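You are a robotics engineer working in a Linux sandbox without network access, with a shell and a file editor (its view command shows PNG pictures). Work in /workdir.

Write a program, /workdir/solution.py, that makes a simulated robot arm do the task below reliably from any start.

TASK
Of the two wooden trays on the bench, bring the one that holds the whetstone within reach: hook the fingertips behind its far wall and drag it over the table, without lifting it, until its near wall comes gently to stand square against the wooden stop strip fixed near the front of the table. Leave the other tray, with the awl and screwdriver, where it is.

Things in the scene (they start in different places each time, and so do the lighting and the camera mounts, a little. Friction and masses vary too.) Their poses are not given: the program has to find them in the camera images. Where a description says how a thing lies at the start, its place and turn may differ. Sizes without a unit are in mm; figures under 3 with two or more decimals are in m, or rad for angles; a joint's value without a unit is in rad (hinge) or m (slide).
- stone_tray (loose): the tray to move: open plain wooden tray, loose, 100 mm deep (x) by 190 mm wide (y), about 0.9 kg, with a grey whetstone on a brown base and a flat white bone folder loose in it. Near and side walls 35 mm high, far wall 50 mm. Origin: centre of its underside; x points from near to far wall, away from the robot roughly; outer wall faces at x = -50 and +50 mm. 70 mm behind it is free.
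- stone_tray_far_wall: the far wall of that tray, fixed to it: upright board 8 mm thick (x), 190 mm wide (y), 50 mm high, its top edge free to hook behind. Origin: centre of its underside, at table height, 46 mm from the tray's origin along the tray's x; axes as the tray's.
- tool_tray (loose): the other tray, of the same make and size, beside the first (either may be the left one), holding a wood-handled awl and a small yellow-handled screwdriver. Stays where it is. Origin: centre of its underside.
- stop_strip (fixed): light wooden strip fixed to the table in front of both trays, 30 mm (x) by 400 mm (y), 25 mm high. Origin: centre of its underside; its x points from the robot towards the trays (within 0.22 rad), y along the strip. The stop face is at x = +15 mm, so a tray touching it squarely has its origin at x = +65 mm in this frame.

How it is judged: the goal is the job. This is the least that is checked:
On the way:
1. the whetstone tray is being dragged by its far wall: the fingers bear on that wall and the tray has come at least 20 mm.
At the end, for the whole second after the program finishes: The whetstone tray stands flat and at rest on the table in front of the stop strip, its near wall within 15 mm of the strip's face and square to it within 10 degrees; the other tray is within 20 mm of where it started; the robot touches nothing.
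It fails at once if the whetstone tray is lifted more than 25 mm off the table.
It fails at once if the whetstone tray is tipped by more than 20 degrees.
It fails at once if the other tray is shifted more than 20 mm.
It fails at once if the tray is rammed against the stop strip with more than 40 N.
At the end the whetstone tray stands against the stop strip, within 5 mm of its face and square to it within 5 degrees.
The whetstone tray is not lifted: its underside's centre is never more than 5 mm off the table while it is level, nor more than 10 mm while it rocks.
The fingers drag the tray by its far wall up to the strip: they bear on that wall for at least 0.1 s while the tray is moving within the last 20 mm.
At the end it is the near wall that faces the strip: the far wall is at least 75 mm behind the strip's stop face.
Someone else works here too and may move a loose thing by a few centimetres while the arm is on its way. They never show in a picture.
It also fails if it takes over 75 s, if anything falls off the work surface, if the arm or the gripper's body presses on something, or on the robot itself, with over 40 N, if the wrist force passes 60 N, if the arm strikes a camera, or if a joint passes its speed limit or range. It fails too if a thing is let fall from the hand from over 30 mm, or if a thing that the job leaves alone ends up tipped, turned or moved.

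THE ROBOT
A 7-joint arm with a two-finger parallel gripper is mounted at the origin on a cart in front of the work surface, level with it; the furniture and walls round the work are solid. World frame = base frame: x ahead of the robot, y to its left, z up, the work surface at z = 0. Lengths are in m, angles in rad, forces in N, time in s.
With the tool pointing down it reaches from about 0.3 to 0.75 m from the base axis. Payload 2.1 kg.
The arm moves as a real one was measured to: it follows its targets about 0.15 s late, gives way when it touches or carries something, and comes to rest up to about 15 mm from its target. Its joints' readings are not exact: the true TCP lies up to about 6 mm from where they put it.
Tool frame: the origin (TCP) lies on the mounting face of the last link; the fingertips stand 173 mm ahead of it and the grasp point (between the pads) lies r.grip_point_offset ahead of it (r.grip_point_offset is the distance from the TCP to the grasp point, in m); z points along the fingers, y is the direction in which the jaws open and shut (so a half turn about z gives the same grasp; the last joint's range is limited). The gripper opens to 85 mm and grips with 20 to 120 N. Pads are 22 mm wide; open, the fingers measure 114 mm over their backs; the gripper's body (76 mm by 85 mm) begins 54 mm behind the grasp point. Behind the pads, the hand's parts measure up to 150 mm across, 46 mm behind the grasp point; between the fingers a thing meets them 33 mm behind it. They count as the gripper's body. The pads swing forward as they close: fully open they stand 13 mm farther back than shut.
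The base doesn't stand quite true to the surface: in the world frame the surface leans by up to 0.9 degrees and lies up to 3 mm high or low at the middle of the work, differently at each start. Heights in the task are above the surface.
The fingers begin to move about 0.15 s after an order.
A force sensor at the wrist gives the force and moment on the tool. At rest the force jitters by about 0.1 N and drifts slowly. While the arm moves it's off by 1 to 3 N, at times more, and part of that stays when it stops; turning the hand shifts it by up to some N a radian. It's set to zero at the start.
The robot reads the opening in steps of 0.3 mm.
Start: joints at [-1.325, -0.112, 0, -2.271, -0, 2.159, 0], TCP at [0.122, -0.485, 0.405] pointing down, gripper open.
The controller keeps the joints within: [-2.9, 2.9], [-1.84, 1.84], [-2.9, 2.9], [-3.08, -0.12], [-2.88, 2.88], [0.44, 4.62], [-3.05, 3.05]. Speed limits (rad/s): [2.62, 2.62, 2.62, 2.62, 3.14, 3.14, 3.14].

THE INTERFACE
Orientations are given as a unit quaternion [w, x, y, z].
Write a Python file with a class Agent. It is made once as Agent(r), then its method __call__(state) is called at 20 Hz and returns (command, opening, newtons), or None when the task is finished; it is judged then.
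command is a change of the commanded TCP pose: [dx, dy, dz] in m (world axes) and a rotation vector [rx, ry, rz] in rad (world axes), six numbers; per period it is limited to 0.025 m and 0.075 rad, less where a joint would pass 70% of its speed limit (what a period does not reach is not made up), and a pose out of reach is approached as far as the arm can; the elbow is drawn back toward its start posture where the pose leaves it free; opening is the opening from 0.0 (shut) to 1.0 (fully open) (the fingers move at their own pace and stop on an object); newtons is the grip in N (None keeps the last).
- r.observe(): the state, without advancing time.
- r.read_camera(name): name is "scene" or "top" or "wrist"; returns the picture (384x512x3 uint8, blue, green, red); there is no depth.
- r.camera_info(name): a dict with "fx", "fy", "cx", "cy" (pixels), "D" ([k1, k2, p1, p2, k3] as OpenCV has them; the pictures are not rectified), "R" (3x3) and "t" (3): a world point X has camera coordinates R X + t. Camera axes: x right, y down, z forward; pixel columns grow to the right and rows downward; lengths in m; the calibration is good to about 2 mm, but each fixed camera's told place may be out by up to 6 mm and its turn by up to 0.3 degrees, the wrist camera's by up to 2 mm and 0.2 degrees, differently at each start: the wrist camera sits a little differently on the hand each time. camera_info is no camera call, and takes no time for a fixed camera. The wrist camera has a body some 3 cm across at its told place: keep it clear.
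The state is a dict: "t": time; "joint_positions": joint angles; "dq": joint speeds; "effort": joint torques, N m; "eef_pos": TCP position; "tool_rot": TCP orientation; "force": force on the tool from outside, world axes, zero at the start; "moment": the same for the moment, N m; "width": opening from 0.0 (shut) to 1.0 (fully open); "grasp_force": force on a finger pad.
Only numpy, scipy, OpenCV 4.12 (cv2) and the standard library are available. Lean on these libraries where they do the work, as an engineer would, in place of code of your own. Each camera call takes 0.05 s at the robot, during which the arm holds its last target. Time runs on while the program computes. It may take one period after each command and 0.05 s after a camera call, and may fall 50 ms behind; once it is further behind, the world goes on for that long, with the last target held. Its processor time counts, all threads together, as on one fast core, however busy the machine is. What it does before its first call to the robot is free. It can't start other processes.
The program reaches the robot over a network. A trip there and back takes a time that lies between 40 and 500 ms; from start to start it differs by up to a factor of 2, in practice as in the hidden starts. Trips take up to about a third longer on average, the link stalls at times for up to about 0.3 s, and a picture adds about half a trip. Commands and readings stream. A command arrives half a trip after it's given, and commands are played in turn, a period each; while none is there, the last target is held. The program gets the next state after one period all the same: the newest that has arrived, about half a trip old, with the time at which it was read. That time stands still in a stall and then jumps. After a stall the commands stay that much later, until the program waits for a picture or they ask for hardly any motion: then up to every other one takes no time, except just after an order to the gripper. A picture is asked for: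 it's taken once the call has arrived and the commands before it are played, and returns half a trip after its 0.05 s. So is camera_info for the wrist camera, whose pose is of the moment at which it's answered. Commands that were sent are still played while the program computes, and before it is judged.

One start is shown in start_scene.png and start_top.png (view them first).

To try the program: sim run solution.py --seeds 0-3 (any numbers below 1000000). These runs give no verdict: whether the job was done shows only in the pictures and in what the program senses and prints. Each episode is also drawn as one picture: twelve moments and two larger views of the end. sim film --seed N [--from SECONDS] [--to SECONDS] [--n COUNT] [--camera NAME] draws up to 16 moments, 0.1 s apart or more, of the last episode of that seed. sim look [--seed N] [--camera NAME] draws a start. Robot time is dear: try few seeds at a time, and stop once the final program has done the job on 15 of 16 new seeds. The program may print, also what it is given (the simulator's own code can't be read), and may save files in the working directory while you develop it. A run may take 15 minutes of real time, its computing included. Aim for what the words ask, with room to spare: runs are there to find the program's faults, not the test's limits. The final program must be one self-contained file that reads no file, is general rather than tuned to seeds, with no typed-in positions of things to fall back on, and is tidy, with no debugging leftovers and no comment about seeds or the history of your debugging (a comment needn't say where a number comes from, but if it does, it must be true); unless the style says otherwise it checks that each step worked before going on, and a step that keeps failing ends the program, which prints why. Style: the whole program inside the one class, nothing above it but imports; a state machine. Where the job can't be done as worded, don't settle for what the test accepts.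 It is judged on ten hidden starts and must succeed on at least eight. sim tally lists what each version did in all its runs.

View /workdir/start_scene.png

View /workdir/start_top.png

```bash
cd /workdir; ls -la; sim --help; sim run --help; sim look --help; sim film --help; nproc; python3 -V
```

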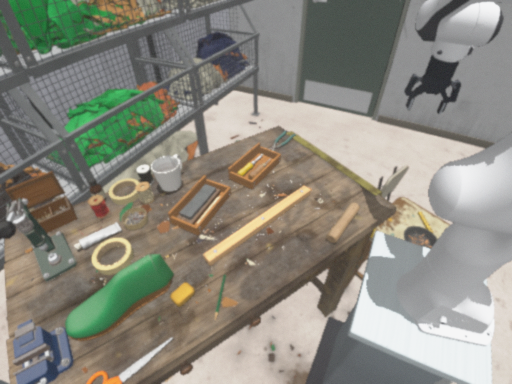

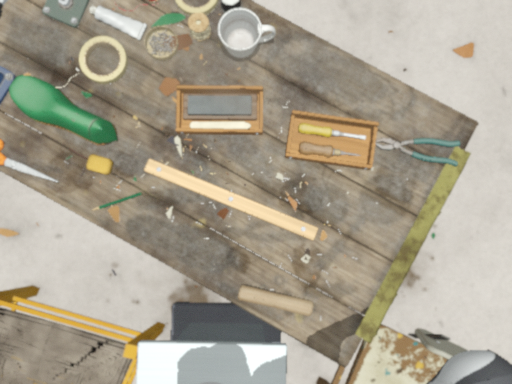

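```text
total 616
drwxr-xr-x  3 agent agent   4096 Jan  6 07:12 .
drwxr-xr-x 23 root  root    4096 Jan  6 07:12 ..
drwxr-xr-x  2 agent agent   4096 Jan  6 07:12 pics
-rw-r--r--  1 agent agent 320013 Jan  1  1970 start_scene.png
-rw-r--r--  1 agent agent 294100 Jan  1  1970 start_top.png
usage: sim [-h] {run,look,film,tally} ...

positional arguments:
  {run,look,film,tally}

options:
  -h, --help            show this help message and exit
usage: sim run [-h] [--seeds SEEDS] [--film] program

positional arguments:
  program

options:
  -h, --help     show this help message and exit
  --seeds SEEDS
  --film
usage: sim look [-h] [--seed SEED] [--camera CAMERA]

options:
  -h, --help       show this help message and exit
  --seed SEED
  --camera CAMERA
usage: sim film [-h] [--seed SEED] [--from START] [--to STOP] [--n N]
                [--camera CAMERA]

options:
  -h, --help       show this help message and exit
  --seed SEED
  --from START
  --to STOP
  --n N
  --camera CAMERA
4
Python 3.13.15
```

```bash
cd /workdir; for s in 0 1 2 3 4 5 6 7; do sim look --seed $s --camera top; done; sim look --seed 0 --camera wrist; sim look --seed 0; ls -la pics
```

```text
picture: /workdir/pics/look_1.png
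picture: /workdir/pics/look_2.png
picture: /workdir/pics/look_3.png
picture: /workdir/pics/look_4.png
picture: /workdir/pics/look_5.png
picture: /workdir/pics/look_6.png
picture: /workdir/pics/look_7.png
picture: /workdir/pics/look_8.png
picture: /workdir/pics/look_9.png
picture: /workdir/pics/look_10.png
total 2968
drwxr-xr-x 2 agent agent   4096 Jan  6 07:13 .
drwxr-xr-x 3 agent agent   4096 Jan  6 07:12 ..
-rw-r--r-- 1 agent agent 294043 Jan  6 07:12 look_1.png
-rw-r--r-- 1 agent agent 312805 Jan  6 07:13 look_10.png
-rw-r--r-- 1 agent agent 296189 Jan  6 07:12 look_2.png
-rw-r--r-- 1 agent agent 302992 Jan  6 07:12 look_3.png
-rw-r--r-- 1 agent agent 295228 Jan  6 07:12 look_4.png
-rw-r--r-- 1 agent agent 296305 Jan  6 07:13 look_5.png
-rw-r--r-- 1 agent agent 297368 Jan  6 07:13 look_6.png
-rw-r--r-- 1 agent agent 294649 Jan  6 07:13 look_7.png
-rw-r--r-- 1 agent agent 298371 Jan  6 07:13 look_8.png
-rw-r--r-- 1 agent agent 326940 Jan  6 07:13 look_9.png
```

```bash
cd /workdir; python3 -c "
import cv2,numpy as np
im=[cv2.imread(f'pics/look_{i}.png') for i in range(1,11)]
print([i.shape for i in im])
cv2.imwrite('m.png',np.vstack([np.hstack(im[0:3]),np.hstack(im[3:6]),np.hstack(im[6:9])]))
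cv2.imwrite('z.png',cv2.resize(cv2.imread('start_top.png')[60:260,130:400],None,fx=5,fy=5,interpolation=cv2.INTER_CUBIC))
"
```

View /workdir/m.png

View /workdir/z.png

```text
[(384, 512, 3), (384, 512, 3), (384, 512, 3), (384, 512, 3), (384, 512, 3), (384, 512, 3), (384, 512, 3), (384, 512, 3), (384, 512, 3), (384, 512, 3)]
```

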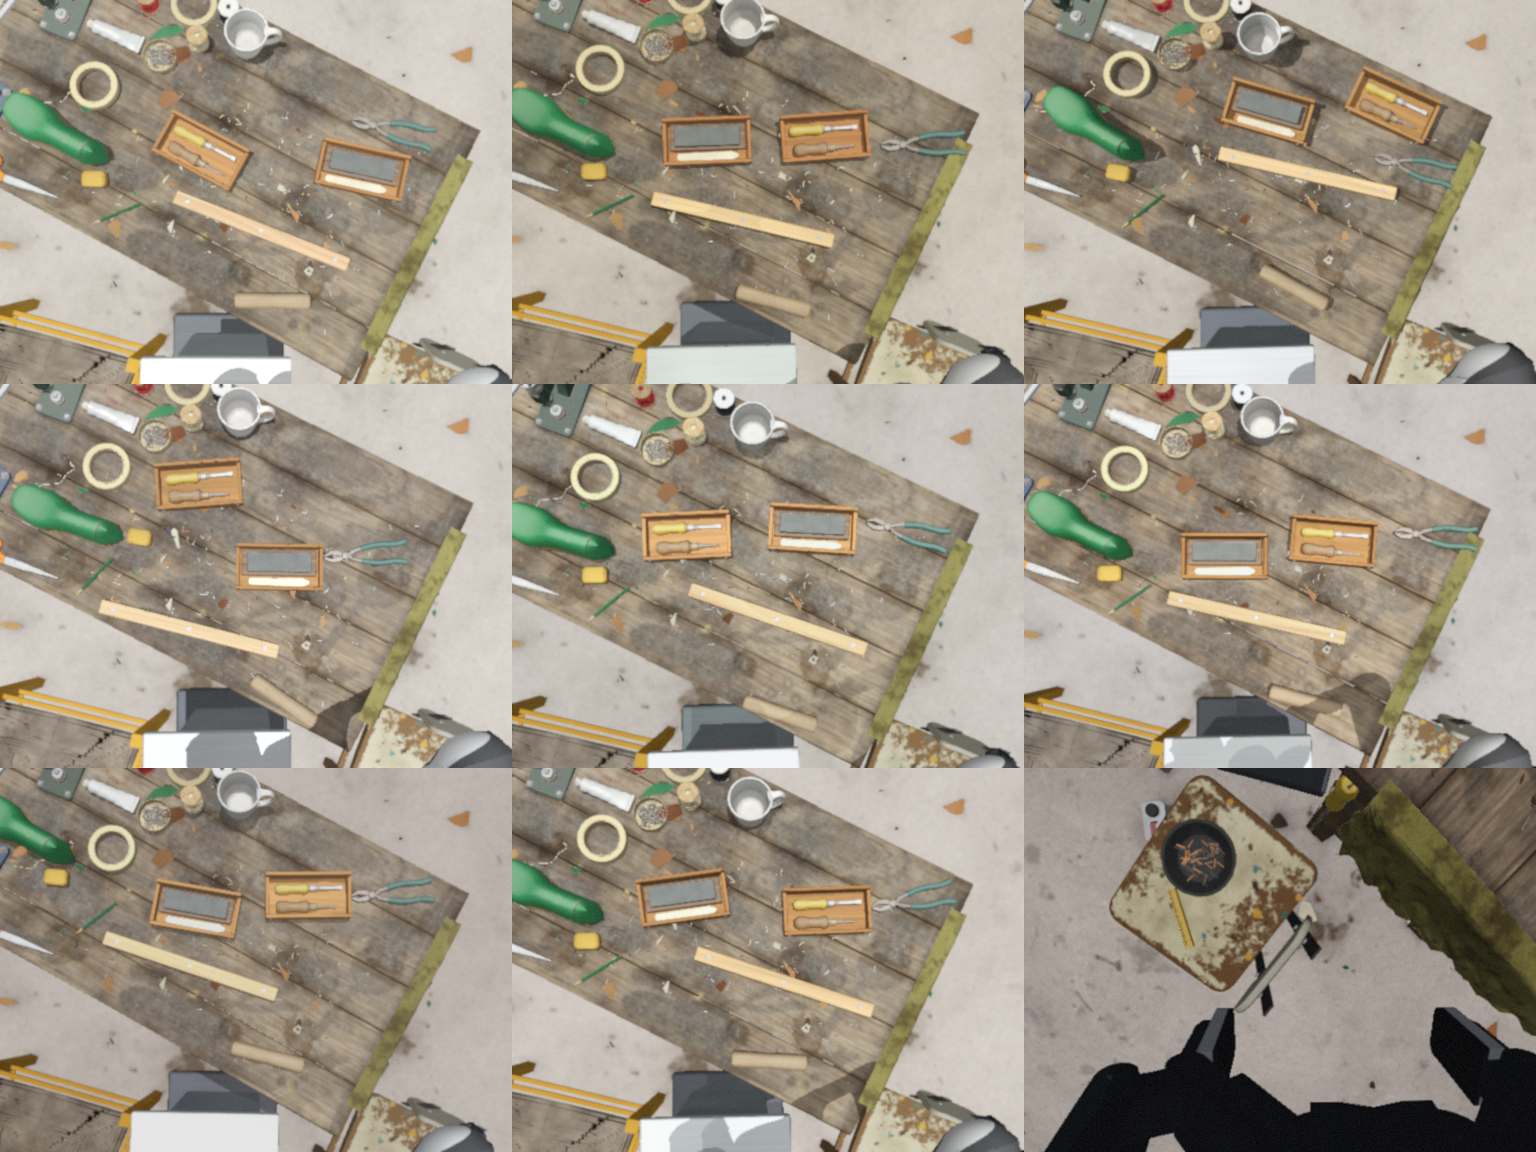

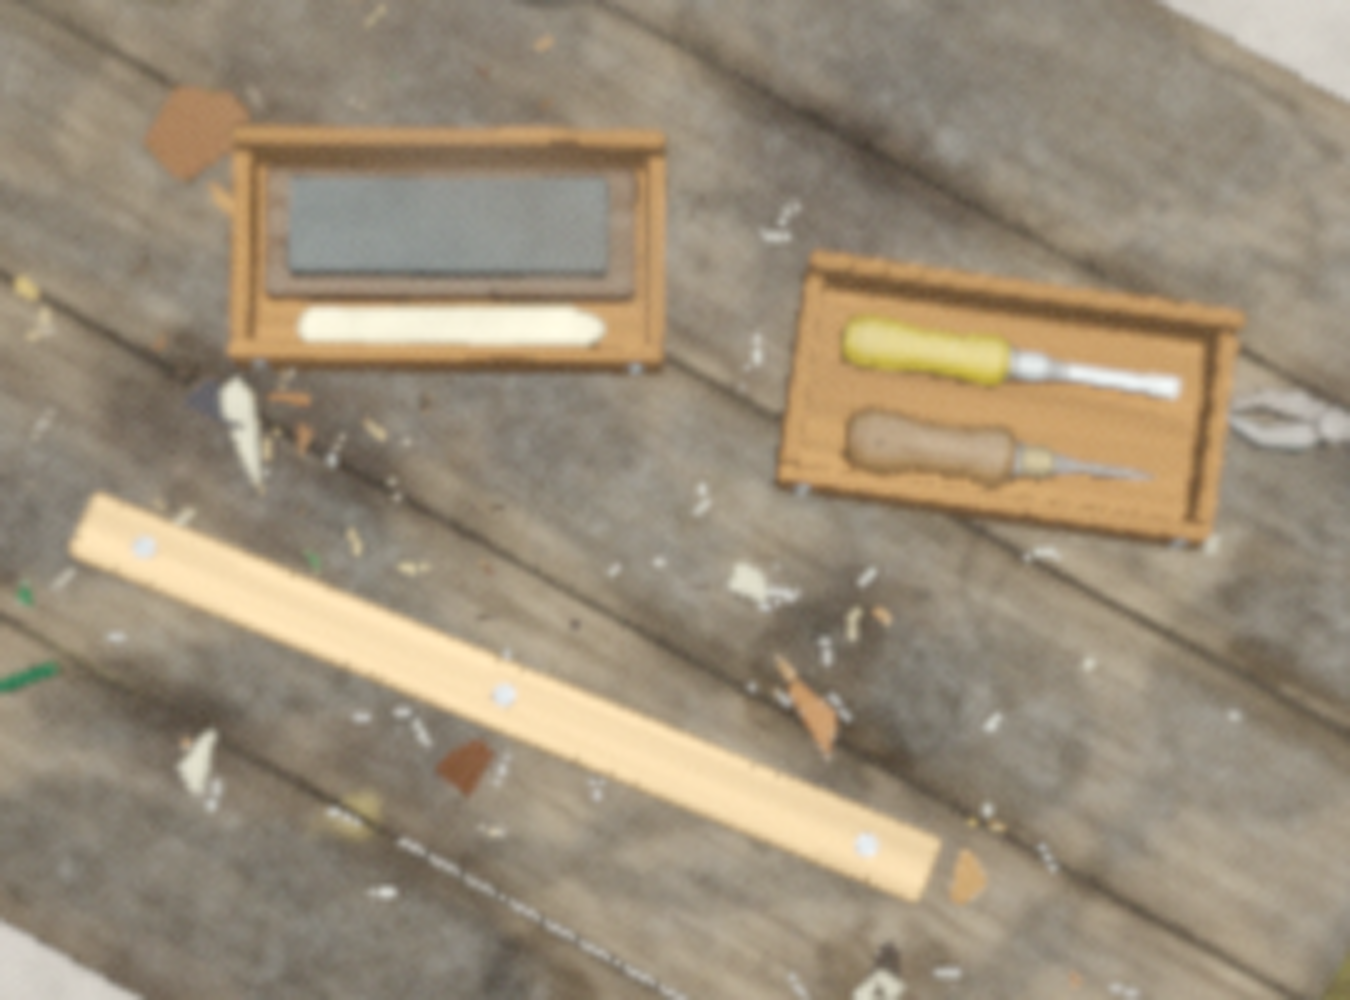

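```bash
cd /workdir; mkdir -p d; cat > probe.py <<'E'
import numpy as np, pickle, time, os
from scipy.spatial.transform import Rotation as Ro
class Agent:
    def __init__(s,r):
        s.r=r; s.g=None; s.log=[]; s.shots=[]
    def shot(s,names):
        for n in names:
            t0=s.r.observe()['t']
            im=s.r.read_camera(n); ci=s.r.camera_info(n); st=s.r.observe()
            s.shots.append((n,im,ci,st)); print(n,t0,st['t'],st['eef_pos'])
    def rot(s,st): return Ro.from_quat(st['tool_rot'],scalar_first=True)
    def go(s,p,R,n):
        dp=p-s.p; dr=(R*s.R.inv()).as_rotvec()
        u=np.linspace(0,1,n+1); u=np.diff(3*u**2-2*u**3)
        for k in u: yield np.r_[dp*k,dr*k]
        s.p=p; s.R=R
        for i in range(25): yield np.zeros(6)
        print('err',s.st['eef_pos']-p,(s.rot(s.st)*R.inv()).as_rotvec(),s.st['joint_positions'],s.st['force'])
    def run(s):
        st=s.st; print(st, s.r.grip_point_offset)
        s.p=np.array(st['eef_pos']); s.R=s.rot(st); print(s.R.as_matrix())
        s.shot(['top','scene','wrist'])
        for x in s.shots: print(x[0],x[2])
        R=Ro.from_matrix([[1,0,0],[0,-1,0],[0,0,-1]])
        yield from s.go(np.array([.45,-.2,.40]),R,70)
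        s.shot(['top','scene','wrist'])
        yield from s.go(np.array([.60,-.2,.33]),R,40)
        s.shot(['top','scene','wrist'])
        yield from s.go(np.array([.62,-.1,.28]),R,40)
        s.shot(['top','scene','wrist'])
        pickle.dump((s.shots,s.log),open('/workdir/d/probe.pkl','wb'))
    def __call__(s,st):
        s.st=st
        if s.g is None: s.g=s.run()
        c=next(s.g,None)
        s.log.append((st,c))
        return None if c is None else (c,1.0,None)
E
sim run probe.py --seeds 0
```

```text
seed 0: ran (24.62 s)
  peaks (forces smoothed over 0.04 s; joint_speed as a share of its limit): {'wrist_N': 0.43, 'joint_speed': 0.14}
  printed:
    {'t': 0.0, 'joint_positions': array([-1.32500185e+00, -1.12434058e-01,  3.89082881e-06, -2.27268171e+00,
           -3.47468018e-08,  2.15905985e+00,  3.97388699e-06]), 'dq': array([-0.00088399, -0.00030378, -0.00084041,  0.00023315,  0.00059375,
            0.00088641, -0.00071748]), 'effort': array([ -0.05312462, -26.61888944,  -0.15478121,  23.24294502,
             0.66680741,   2.50751786,   0.04270757]), 'eef_pos': array([ 0.12153355, -0.4844461 ,  0.40426684]), 'tool_rot': array([-3.65116993e-04,  7.88456236e-01, -6.15090571e-01, -4.68408809e-04]), 'force': array([0., 0., 0.]), 'moment': array([-0.00207607, -0.00134288, -0.00312273]), 'grasp_force': 0.0, 'width': 1.0002810304449647} 0.1547
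    [[ 2.43326739e-01 -9.69944336e-01 -2.89479654e-04]
     [-9.69943652e-01 -2.43326911e-01  1.15198523e-03]
     [-1.18779973e-03  4.70143880e-07 -9.99999295e-01]]
    top 0.0 0.5583 [ 0.1215328  -0.48444648  0.40426598]
    scene 0.5583 1.3833 [ 0.12153414 -0.48444641  0.40426748]
    wrist 1.3833 2.75 [ 0.12153203 -0.48444636  0.40426448]
    top {'fx': 610.0036661399083, 'fy': 610.0036661399083, 'cx': 254.42841184424745, 'cy': 178.41170869077905, 'D': array([0.08947388, 0.        , 0.        , 0.        , 0.        ]), 'R': array([[ 0.00265595, -0.9999757 , -0.00644585],
           [-0.99365973, -0.00191456, -0.11241294],
           [ 0.11239787,  0.00670355, -0.99364067]]), 't': array([-0.08081291,  0.53454136,  1.29431036])}
    scene {'fx': 275.76114827999504, 'fy': 275.76114827999504, 'cx': 254.61143443553595, 'cy': 192.5002835080046, 'D': array([-0.06808738,  0.        ,  0.        ,  0.        ,  0.        ]), 'R': array([[-0.90235732, -0.43045941, -0.02135346],
           [-0.2827067 ,  0.62857066, -0.72455217],
           [ 0.32531246, -0.64776818, -0.6888891 ]]), 't': array([0.40559581, 0.23742249, 0.6268225 ])}
    wrist {'fx': 331.2581369148292, 'fy': 331.2581369148292, 'cx': 257.9788630745925, 'cy': 187.60931461366303, 'D': array([-0.06802847,  0.        ,  0.        ,  0.        ,  0.        ]), 'R': array([[ 0.96982112,  0.24381291, -0.00150133],
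           [ 0.2359825 , -0.93708987,  0.25724471],
           [ 0.0613127 , -0.24983564, -0.96634513]]), 't': array([ 0.02204821, -0.51660992,  0.24827879])}
    err [-0.004135    0.00196152  0.00073706] [ 0.00895188  0.0030003  -0.01848657] [-0.62906379 -0.14423351  0.20553227 -2.3130019   0.04382593  2.16494931
     -0.43187415] [-3.21416253 -1.6623816  -0.10234558]
    top 7.4667 8.35 [ 0.44580962 -0.1981861   0.40064645]
    scene 8.35 9.15 [ 0.44581606 -0.19816958  0.40064096]
    wrist 9.15 10.5417 [ 0.44581609 -0.19816927  0.40064125]
    err [-0.00425995  0.00035382  0.00034942] [ 0.0126754  -0.00638517  0.00856732] [-0.40813816  0.34433595  0.09103142 -1.8747723  -0.02088235  2.21966673
     -0.31841758] [-3.50155416 -1.57288827 -0.02032595]
    top 13.775 14.625 [ 0.59588193 -0.19965236  0.330272  ]
    scene 14.625 15.4667 [ 0.59587511 -0.1996857   0.3302767 ]
    wrist 15.4667 16.825 [ 0.59587609 -0.19968878  0.33027729]
    err [-0.00180718 -0.00103397  0.00200585] [0.0113476  0.01735554 0.01052349] [-0.21806957  0.41163672  0.05983628 -1.90295103 -0.02088912  2.29480838
     -0.15953072] [-3.16158832 -1.30088926  0.28114399]
    top 20.075 20.9 [ 0.61821687 -0.10103651  0.28190077]
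    scene 20.9 21.725 [ 0.61821334 -0.10106076  0.28189758]
    wrist 21.725 23.0667 [ 0.61821439 -0.10106141  0.28189799]
seed 0 drawn, picture: /workdir/pics/film_1_0.png
1 run
```

```bash
cd /workdir; python3 -c "
import cv2,numpy as np,pickle
from scipy.spatial.transform import Rotation as Ro
sh,log=pickle.load(open('d/probe.pkl','rb'))
im=[s[1] for s in sh]
cv2.imwrite('m.png',np.vstack([np.hstack(im[3:6]),np.hstack(im[6:9]),np.hstack(im[9:12])]))
for n,i,c,st in sh:
  C=-c['R'].T@c['t']
  if n=='wrist':
    R=Ro.from_quat(st['tool_rot'],scalar_first=True).as_matrix()
    print(R.T@(C-st['eef_pos']), (R.T@c['R'].T).round(4))
  else: print(n,C)
print([round(l[0]['t'],3) for l in log[:30]])
"
```

View /workdir/m.png

```text
top [ 0.38588913 -0.08846401  1.34564787]
scene [0.22920011 0.43139139 0.61249704]
[-0.06405432  0.0212708   0.03148934] [[-5.000e-04  9.660e-01  2.584e-01]
 [-1.000e+00 -9.000e-04  1.300e-03]
 [ 1.500e-03 -2.584e-01  9.660e-01]]
top [ 0.38588913 -0.08846401  1.34564787]
scene [0.22920011 0.43139139 0.61249704]
[-0.06405556  0.02127277  0.03149094] [[-5.000e-04  9.660e-01  2.584e-01]
 [-1.000e+00 -9.000e-04  1.300e-03]
 [ 1.500e-03 -2.584e-01  9.660e-01]]
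top [ 0.38588913 -0.08846401  1.34564787]
scene [0.22920011 0.43139139 0.61249704]
[-0.0640555   0.02127074  0.03149073] [[-5.000e-04  9.660e-01  2.584e-01]
 [-1.000e+00 -9.000e-04  1.300e-03]
 [ 1.500e-03 -2.584e-01  9.660e-01]]
top [ 0.38588913 -0.08846401  1.34564787]
scene [0.22920011 0.43139139 0.61249704]
[-0.06405457  0.02127039  0.03148934] [[-5.000e-04  9.660e-01  2.584e-01]
 [-1.000e+00 -9.000e-04  1.300e-03]
 [ 1.500e-03 -2.584e-01  9.660e-01]]
[0.0, 2.792, 2.85, 2.892, 2.95, 3.0, 3.033, 3.083, 3.15, 3.192, 3.25, 3.3, 3.35, 3.375, 3.442, 3.5, 3.55, 3.592, 3.633, 3.692, 3.725, 3.792, 3.842, 3.9, 3.95, 3.992, 4.05, 4.1, 4.15, 4.192]
```

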